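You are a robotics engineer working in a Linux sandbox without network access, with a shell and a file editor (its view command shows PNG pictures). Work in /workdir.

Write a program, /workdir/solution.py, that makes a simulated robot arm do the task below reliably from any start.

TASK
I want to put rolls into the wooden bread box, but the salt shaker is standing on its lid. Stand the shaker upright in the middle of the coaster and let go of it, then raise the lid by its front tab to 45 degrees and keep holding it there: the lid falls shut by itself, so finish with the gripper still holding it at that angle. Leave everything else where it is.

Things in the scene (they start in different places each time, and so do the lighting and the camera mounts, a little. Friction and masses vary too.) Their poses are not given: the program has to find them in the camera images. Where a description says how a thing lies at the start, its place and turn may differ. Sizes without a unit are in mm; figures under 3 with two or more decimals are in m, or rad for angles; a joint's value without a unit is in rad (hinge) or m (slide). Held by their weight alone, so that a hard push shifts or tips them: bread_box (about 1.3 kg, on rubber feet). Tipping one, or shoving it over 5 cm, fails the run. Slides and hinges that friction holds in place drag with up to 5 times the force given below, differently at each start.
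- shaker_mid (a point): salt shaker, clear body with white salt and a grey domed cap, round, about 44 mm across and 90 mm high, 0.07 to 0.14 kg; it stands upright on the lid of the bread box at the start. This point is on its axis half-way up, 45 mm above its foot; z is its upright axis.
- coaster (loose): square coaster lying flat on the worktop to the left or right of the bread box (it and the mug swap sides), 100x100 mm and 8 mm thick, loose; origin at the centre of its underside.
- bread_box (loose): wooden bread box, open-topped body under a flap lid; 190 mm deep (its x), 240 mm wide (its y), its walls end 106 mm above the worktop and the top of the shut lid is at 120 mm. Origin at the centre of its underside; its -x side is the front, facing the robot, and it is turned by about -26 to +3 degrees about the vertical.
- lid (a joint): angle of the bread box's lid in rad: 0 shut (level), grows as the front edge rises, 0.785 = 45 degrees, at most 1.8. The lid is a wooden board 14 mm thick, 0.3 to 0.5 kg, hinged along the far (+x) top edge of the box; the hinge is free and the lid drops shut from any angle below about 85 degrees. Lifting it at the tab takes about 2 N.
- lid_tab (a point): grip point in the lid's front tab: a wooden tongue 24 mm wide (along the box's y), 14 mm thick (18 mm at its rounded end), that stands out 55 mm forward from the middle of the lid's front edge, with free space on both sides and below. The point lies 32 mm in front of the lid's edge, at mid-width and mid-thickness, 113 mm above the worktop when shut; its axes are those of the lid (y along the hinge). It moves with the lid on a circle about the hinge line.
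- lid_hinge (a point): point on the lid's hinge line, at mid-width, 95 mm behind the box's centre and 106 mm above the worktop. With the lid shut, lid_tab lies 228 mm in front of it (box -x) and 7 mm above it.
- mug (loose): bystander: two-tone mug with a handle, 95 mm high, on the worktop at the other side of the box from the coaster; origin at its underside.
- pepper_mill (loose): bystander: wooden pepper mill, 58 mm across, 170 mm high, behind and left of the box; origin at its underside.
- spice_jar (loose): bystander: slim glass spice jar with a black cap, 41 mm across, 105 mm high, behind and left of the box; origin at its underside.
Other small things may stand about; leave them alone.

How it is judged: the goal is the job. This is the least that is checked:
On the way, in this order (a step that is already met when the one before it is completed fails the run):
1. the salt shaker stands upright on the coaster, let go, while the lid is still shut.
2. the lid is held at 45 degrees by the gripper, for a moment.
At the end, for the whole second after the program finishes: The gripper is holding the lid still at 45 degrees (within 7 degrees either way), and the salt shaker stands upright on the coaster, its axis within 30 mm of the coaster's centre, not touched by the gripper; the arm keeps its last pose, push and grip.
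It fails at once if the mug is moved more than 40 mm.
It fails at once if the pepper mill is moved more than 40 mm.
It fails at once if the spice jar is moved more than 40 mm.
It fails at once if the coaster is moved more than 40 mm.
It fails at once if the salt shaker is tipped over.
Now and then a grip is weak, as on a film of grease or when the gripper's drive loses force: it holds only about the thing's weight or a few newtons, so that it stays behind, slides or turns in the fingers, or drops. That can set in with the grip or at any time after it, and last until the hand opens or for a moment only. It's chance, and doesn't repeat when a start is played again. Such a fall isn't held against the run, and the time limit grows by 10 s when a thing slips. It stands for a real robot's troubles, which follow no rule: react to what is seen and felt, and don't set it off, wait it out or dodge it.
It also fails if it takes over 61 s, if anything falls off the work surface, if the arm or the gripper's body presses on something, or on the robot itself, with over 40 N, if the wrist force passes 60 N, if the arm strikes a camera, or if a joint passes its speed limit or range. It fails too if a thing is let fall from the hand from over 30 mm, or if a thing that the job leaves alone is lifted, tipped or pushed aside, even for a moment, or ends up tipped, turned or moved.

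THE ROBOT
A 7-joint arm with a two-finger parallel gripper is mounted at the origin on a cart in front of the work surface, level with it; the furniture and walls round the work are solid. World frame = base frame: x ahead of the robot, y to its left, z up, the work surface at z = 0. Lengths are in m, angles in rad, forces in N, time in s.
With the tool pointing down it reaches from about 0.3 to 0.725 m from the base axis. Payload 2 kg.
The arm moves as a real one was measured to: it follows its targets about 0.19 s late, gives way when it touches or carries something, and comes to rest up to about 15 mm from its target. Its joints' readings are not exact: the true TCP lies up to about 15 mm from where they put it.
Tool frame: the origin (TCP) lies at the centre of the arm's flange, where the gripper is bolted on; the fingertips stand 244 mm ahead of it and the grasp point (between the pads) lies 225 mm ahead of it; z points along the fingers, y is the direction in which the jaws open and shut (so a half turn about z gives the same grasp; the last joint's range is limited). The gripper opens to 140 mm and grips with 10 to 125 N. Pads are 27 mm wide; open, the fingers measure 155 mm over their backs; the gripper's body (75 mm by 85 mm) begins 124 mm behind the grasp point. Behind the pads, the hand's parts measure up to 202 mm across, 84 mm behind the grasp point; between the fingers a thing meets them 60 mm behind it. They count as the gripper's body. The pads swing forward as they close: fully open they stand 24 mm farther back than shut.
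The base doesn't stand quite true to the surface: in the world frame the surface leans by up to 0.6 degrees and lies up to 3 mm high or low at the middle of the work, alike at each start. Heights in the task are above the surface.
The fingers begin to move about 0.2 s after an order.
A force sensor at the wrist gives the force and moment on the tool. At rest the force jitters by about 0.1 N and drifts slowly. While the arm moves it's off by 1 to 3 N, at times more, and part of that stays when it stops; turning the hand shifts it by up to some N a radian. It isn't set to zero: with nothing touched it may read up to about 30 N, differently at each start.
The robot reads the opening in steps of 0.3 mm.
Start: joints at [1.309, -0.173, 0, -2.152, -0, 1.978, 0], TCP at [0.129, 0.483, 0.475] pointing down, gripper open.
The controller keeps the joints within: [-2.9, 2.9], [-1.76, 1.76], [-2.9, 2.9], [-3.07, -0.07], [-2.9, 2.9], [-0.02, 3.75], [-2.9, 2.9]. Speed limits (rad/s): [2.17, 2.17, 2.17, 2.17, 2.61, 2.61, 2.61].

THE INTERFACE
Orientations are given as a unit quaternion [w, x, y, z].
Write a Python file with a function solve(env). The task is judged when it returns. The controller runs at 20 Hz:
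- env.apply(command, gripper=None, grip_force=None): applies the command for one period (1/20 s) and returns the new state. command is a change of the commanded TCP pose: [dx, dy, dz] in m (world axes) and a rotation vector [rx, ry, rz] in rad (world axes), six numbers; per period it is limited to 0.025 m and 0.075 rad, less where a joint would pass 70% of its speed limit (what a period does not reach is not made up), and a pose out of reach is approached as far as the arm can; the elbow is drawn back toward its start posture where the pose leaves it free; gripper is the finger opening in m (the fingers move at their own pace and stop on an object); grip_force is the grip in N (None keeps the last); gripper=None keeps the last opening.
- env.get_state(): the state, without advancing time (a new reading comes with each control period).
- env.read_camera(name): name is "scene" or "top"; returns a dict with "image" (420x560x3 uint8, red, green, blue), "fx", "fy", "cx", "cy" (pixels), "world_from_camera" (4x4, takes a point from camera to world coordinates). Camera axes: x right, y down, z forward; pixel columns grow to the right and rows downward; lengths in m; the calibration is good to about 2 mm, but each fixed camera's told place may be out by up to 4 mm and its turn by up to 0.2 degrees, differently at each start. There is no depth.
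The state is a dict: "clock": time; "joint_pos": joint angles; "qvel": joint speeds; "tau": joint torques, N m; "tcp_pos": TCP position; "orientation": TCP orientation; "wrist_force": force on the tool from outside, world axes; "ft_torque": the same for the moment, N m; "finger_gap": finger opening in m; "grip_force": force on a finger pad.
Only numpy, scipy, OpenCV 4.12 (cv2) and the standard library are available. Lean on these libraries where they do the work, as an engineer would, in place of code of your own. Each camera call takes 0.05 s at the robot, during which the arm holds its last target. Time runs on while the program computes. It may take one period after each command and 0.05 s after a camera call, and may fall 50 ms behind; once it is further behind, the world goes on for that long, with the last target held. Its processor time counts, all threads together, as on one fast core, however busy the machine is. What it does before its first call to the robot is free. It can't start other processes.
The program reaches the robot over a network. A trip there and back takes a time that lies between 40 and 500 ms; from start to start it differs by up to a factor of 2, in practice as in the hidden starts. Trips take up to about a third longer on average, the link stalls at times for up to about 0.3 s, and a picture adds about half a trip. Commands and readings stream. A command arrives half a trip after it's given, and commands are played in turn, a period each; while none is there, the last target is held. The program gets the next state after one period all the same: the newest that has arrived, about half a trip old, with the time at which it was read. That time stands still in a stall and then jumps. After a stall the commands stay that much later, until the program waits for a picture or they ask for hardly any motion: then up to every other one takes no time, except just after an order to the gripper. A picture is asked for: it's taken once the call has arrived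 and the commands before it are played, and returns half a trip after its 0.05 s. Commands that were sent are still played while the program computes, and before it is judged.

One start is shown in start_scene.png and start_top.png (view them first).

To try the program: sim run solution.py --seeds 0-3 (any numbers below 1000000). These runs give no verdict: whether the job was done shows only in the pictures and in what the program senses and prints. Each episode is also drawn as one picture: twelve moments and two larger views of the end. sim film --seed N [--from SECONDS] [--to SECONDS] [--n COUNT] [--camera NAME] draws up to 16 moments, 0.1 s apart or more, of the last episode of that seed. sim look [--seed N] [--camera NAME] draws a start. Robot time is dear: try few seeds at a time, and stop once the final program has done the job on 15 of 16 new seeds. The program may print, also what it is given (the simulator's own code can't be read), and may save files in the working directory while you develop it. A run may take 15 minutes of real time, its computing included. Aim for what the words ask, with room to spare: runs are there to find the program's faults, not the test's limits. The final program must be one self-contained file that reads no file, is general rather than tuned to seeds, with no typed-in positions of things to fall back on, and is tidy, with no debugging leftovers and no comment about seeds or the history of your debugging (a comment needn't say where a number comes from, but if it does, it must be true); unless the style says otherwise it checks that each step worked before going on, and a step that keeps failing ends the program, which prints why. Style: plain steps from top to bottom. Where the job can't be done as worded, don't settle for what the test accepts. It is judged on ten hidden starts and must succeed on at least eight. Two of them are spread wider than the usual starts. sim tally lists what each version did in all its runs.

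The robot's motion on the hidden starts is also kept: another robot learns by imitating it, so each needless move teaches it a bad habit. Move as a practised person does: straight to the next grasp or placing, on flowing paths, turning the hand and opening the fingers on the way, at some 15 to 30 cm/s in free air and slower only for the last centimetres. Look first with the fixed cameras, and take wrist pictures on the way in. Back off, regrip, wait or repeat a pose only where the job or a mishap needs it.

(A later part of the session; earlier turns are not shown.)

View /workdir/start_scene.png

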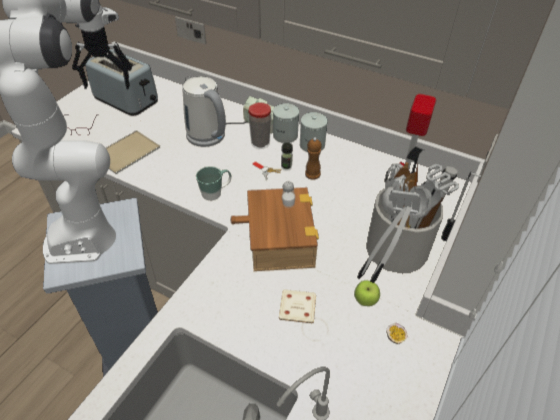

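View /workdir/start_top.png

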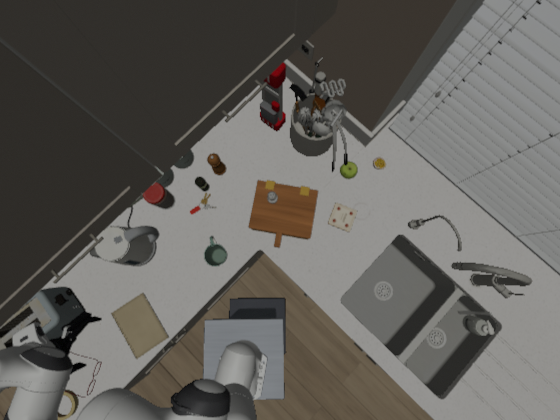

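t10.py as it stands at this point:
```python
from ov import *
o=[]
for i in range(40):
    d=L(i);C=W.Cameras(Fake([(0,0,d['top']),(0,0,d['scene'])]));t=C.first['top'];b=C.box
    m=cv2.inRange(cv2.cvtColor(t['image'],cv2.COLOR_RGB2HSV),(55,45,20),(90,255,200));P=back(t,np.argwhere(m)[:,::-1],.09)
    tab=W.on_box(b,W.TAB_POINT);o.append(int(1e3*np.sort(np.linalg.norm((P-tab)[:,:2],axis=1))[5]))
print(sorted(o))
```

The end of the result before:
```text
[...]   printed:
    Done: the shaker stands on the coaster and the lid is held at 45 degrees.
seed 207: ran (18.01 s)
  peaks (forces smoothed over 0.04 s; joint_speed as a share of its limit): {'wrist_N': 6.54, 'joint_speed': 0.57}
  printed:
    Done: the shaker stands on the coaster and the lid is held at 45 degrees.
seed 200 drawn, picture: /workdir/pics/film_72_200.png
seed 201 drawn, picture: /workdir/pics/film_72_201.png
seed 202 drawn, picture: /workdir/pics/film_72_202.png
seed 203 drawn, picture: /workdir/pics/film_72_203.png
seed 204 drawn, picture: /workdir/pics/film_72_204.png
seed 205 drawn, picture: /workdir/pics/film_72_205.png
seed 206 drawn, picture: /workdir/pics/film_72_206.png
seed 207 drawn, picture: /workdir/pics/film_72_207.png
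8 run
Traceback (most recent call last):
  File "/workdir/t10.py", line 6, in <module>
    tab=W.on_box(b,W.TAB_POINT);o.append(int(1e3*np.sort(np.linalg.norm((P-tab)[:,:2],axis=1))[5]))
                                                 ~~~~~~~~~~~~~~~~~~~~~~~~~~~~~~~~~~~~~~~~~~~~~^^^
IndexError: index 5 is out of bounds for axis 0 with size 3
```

```bash
cd /workdir; sed -i 's/(55,45,20),(90,255,200)/(50,22,20),(95,255,160)/' t10.py; python3 t10.py; sim run solution.py --seeds 208-215 | grep -v drawn; python3 -c "
import cv2,glob,numpy as np
t=[]
for s in range(200,216):
    im=cv2.imread(glob.glob('pics/film_*_%d.png'%s)[0])[675+70:675+400,600+130:600+460]
    im=cv2.resize(im,(490,490),interpolation=cv2.INTER_CUBIC);cv2.putText(im,str(s),(5,25),0,.8,(0,0,255),2);t.append(im)
cv2.imwrite('z.png',np.vstack([np.hstack(t[i:i+4]) for i in range(0,16,4)]))"
```

View /workdir/z.png

```text
[64, 113, 125, 138, 164, 166, 169, 171, 182, 188, 200, 205, 208, 213, 214, 216, 219, 220, 222, 223, 231, 237, 238, 241, 241, 248, 248, 252, 255, 257, 267, 271, 278, 289, 294, 305, 311, 334, 342, 428]
seed 208: ran (17.66 s)
  peaks (forces smoothed over 0.04 s; joint_speed as a share of its limit): {'wrist_N': 6.77, 'joint_speed': 0.51}
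  printed:
    Done: the shaker stands on the coaster and the lid is held at 45 degrees.
seed 209: ran (18.45 s)
  peaks (forces smoothed over 0.04 s; joint_speed as a share of its limit): {'wrist_N': 7.82, 'joint_speed': 0.61}
  printed:
    Done: the shaker stands on the coaster and the lid is held at 45 degrees.
seed 210: ran (18.51 s)
  peaks (forces smoothed over 0.04 s; joint_speed as a share of its limit): {'wrist_N': 9.8, 'joint_speed': 0.56}
  printed:
    Done: the shaker stands on the coaster and the lid is held at 45 degrees.
seed 211: ran (18.79 s)
  peaks (forces smoothed over 0.04 s; joint_speed as a share of its limit): {'wrist_N': 6.2, 'joint_speed': 0.57}
  printed:
    Done: the shaker stands on the coaster and the lid is held at 44 degrees.
seed 212: ran (25.77 s)
  peaks (forces smoothed over 0.04 s; joint_speed as a share of its limit): {'wrist_N': 9.84, 'joint_speed': 0.56}
  printed:
    The tab is not held firmly; taking it again.
    Done: the shaker stands on the coaster and the lid is held at 44 degrees.
seed 213: ran (24.52 s)
  peaks (forces smoothed over 0.04 s; joint_speed as a share of its limit): {'wrist_N': 8.71, 'joint_speed': 0.55}
  printed:
    The tab is not held firmly; taking it again.
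    Done: the shaker stands on the coaster and the lid is held at 44 degrees.
seed 214: ran (25.82 s)
  peaks (forces smoothed over 0.04 s; joint_speed as a share of its limit): {'wrist_N': 8.8, 'joint_speed': 0.55}
  printed:
    The tab is not held firmly; taking it again.
    Done: the shaker stands on the coaster and the lid is held at 44 degrees.
seed 215: ran (17.51 s)
  peaks (forces smoothed over 0.04 s; joint_speed as a share of its limit): {'wrist_N': 6.93, 'joint_speed': 0.52}
  printed:
    Done: the shaker stands on the coaster and the lid is held at 45 degrees.
8 run
```

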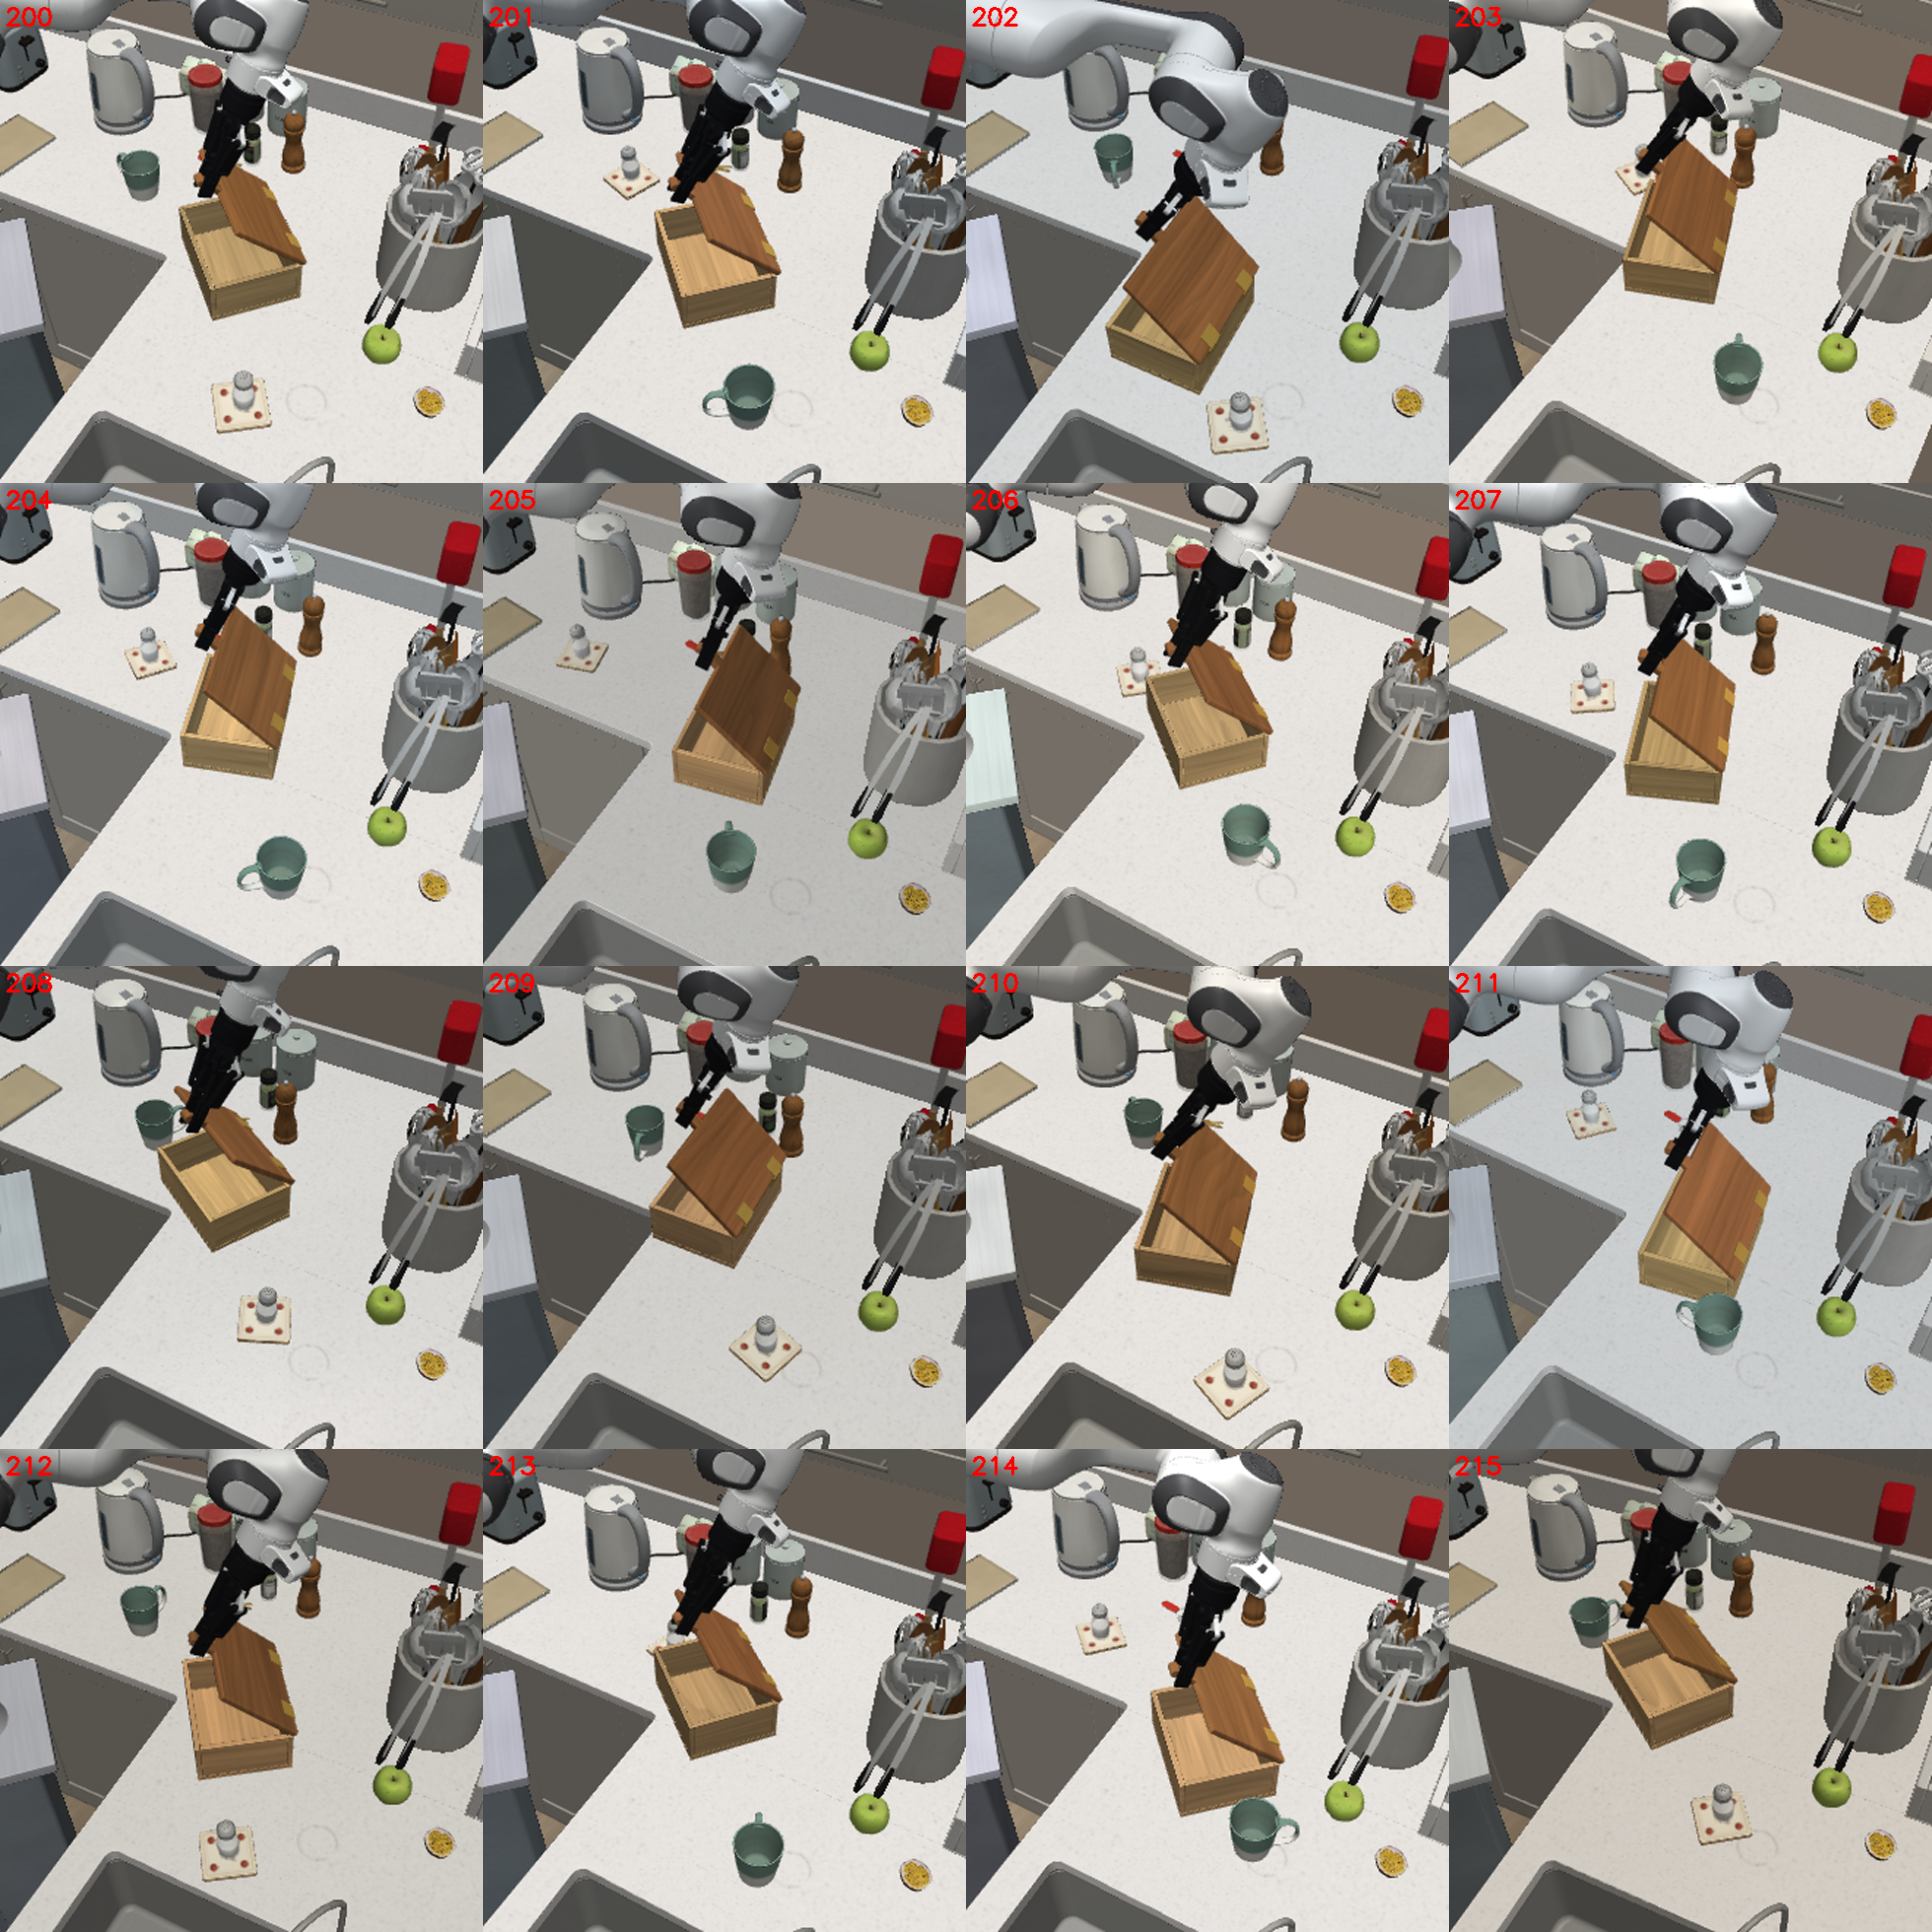

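```bash
cd /workdir; for s in 212 213 214; do sim film --seed $s --from 14.5 --to 19.5 --n 16; done; python3 -c "
import cv2,glob,numpy as np
cv2.imwrite('z.png',np.hstack([cv2.resize(cv2.imread(glob.glob('pics/film_7?_%d.png'%s)[0])[675+120:675+340,150:370],None,fx=3,fy=3,interpolation=cv2.INTER_CUBIC) for s in (203,213)]))"; ls -t pics | head -4
```

View /workdir/z.png

```text
picture: /workdir/pics/part_0_212.png
picture: /workdir/pics/part_1_213.png
picture: /workdir/pics/part_2_214.png
part_2_214.png
part_1_213.png
part_0_212.png
film_80_215.png
Traceback (most recent call last):
  File "<string>", line 3, in <module>
    cv2.imwrite('z.png',np.hstack([cv2.resize(cv2.imread(glob.glob('pics/film_7?_%d.png'%s)[0])[675+120:675+340,150:370],None,fx=3,fy=3,interpolation=cv2.INTER_CUBIC) for s in (203,213)]))
                                                         ~~~~~~~~~~~~~~~~~~~~~~~~~~~~~~~~~~^^^
IndexError: list index out of range
```

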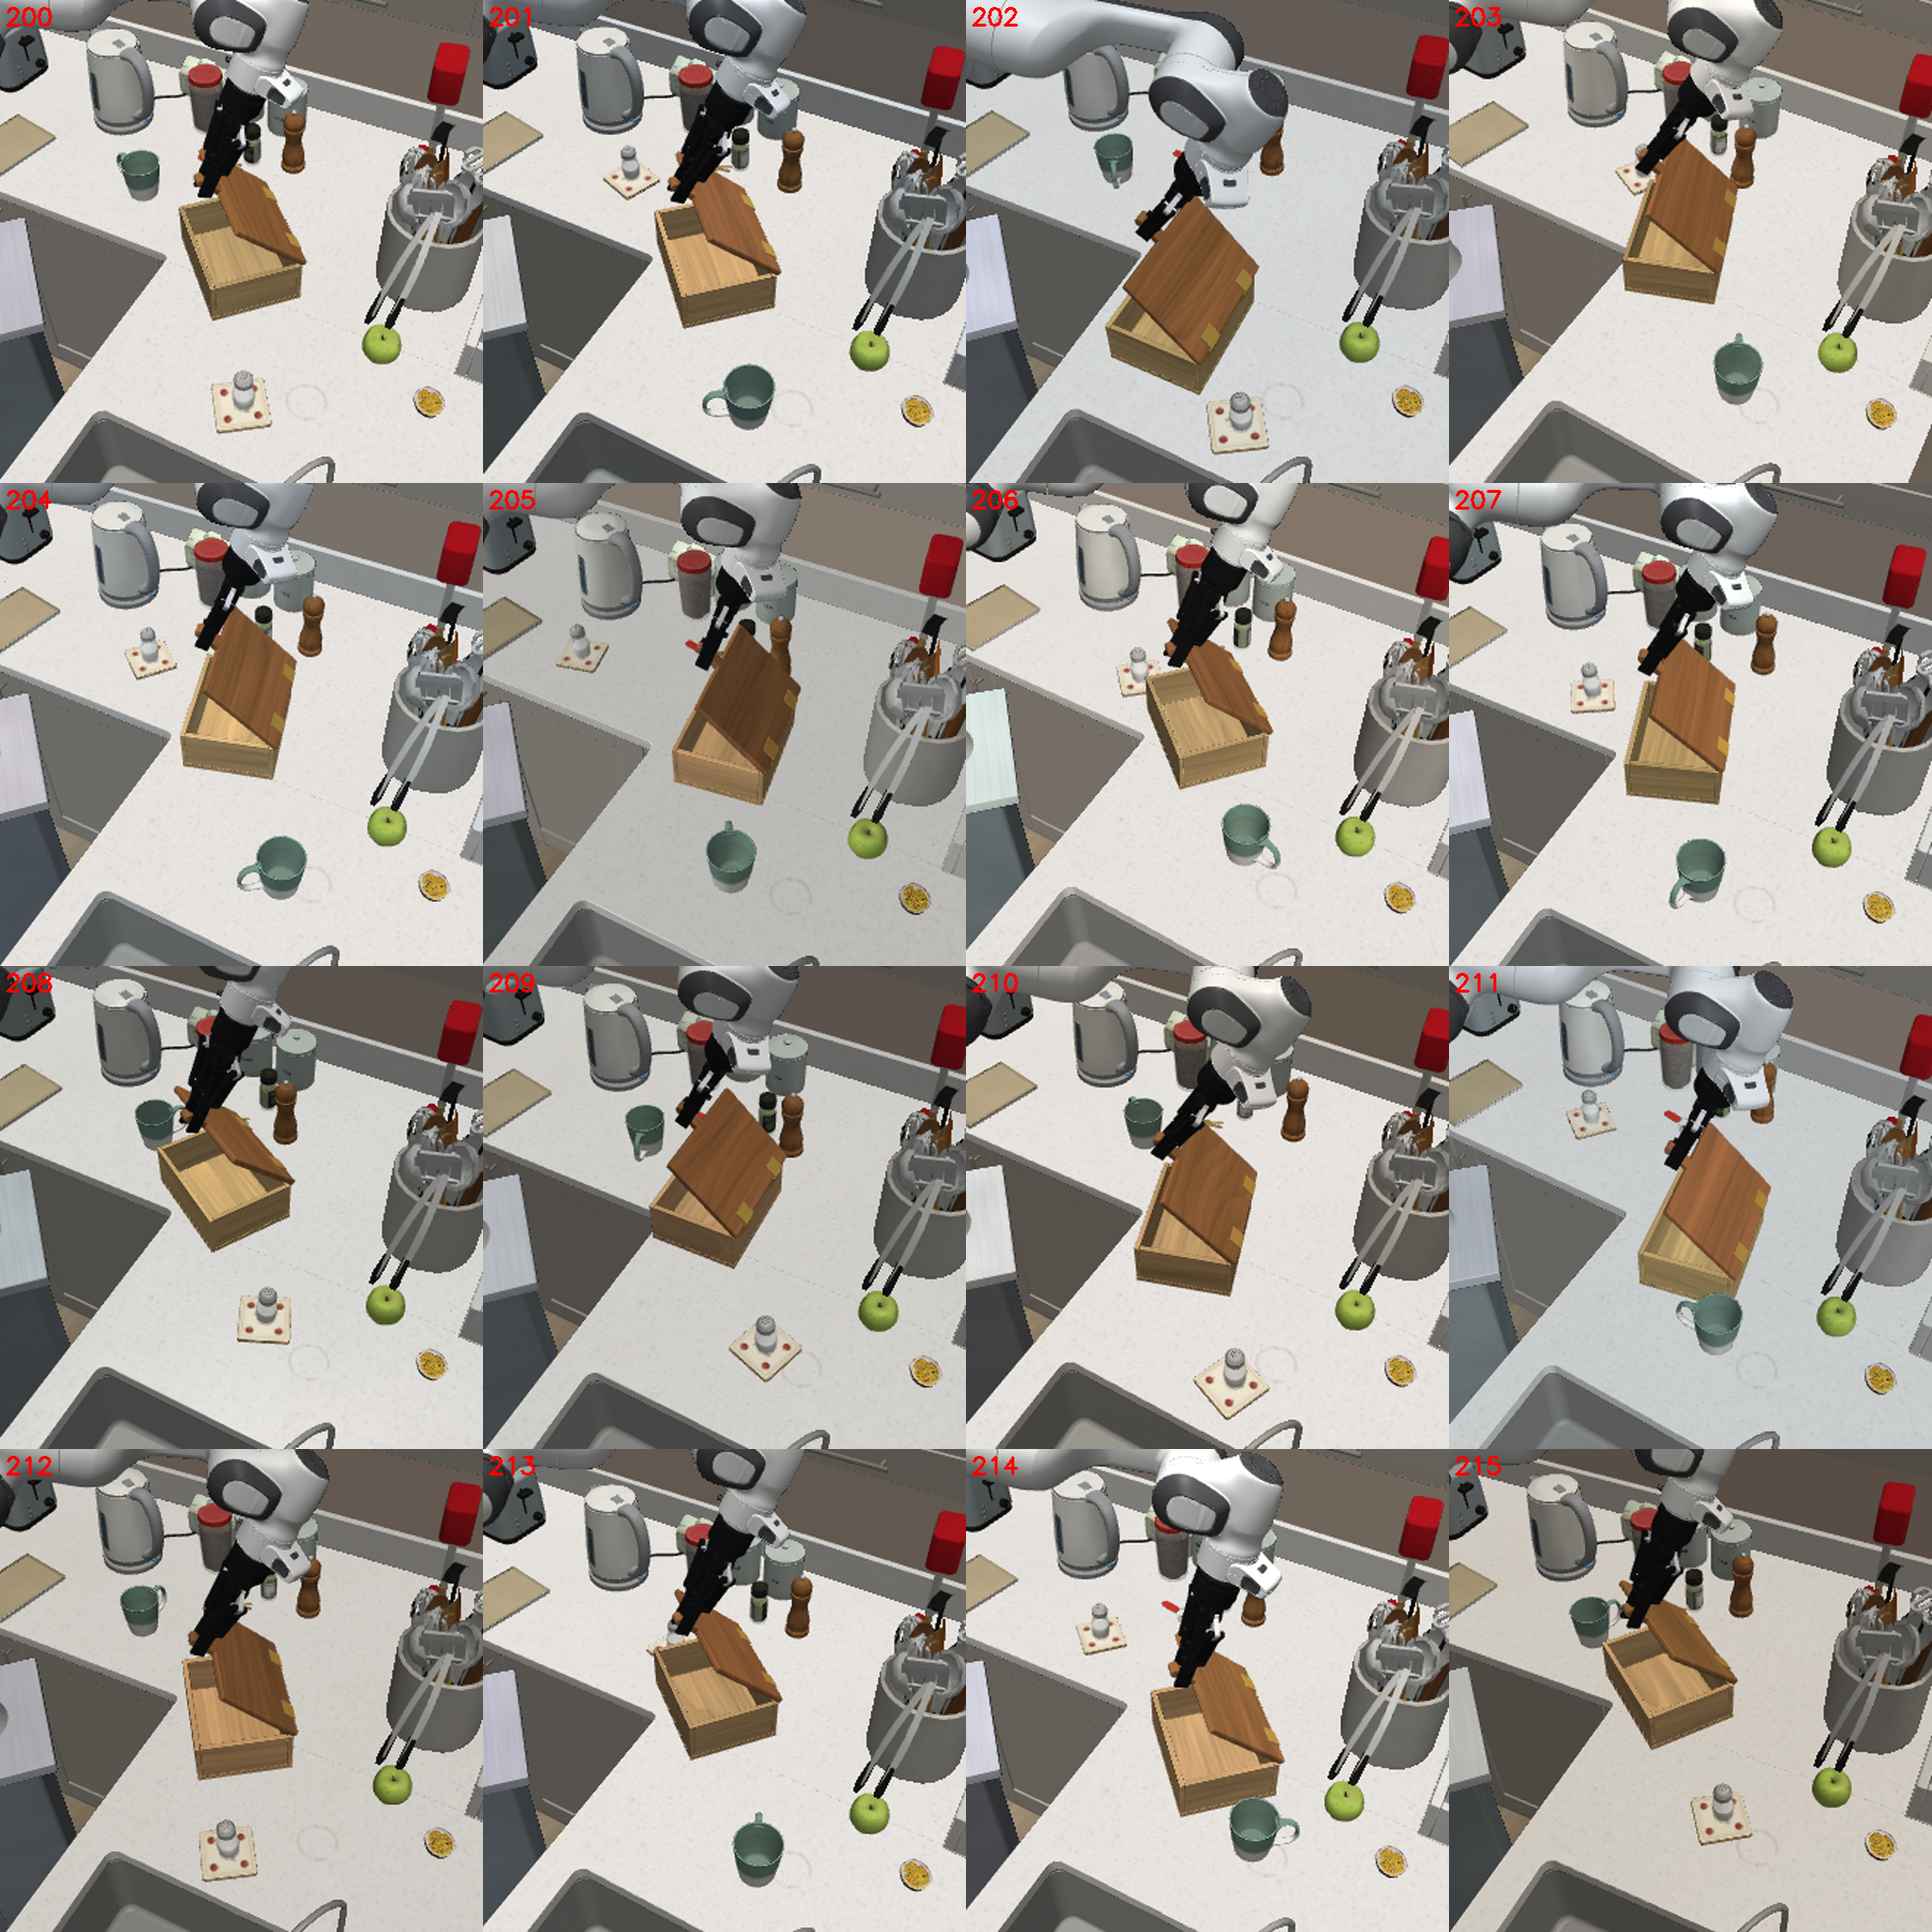

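View /workdir/pics/part_0_212.png

View /workdir/pics/part_1_213.png

View /workdir/pics/part_2_214.png

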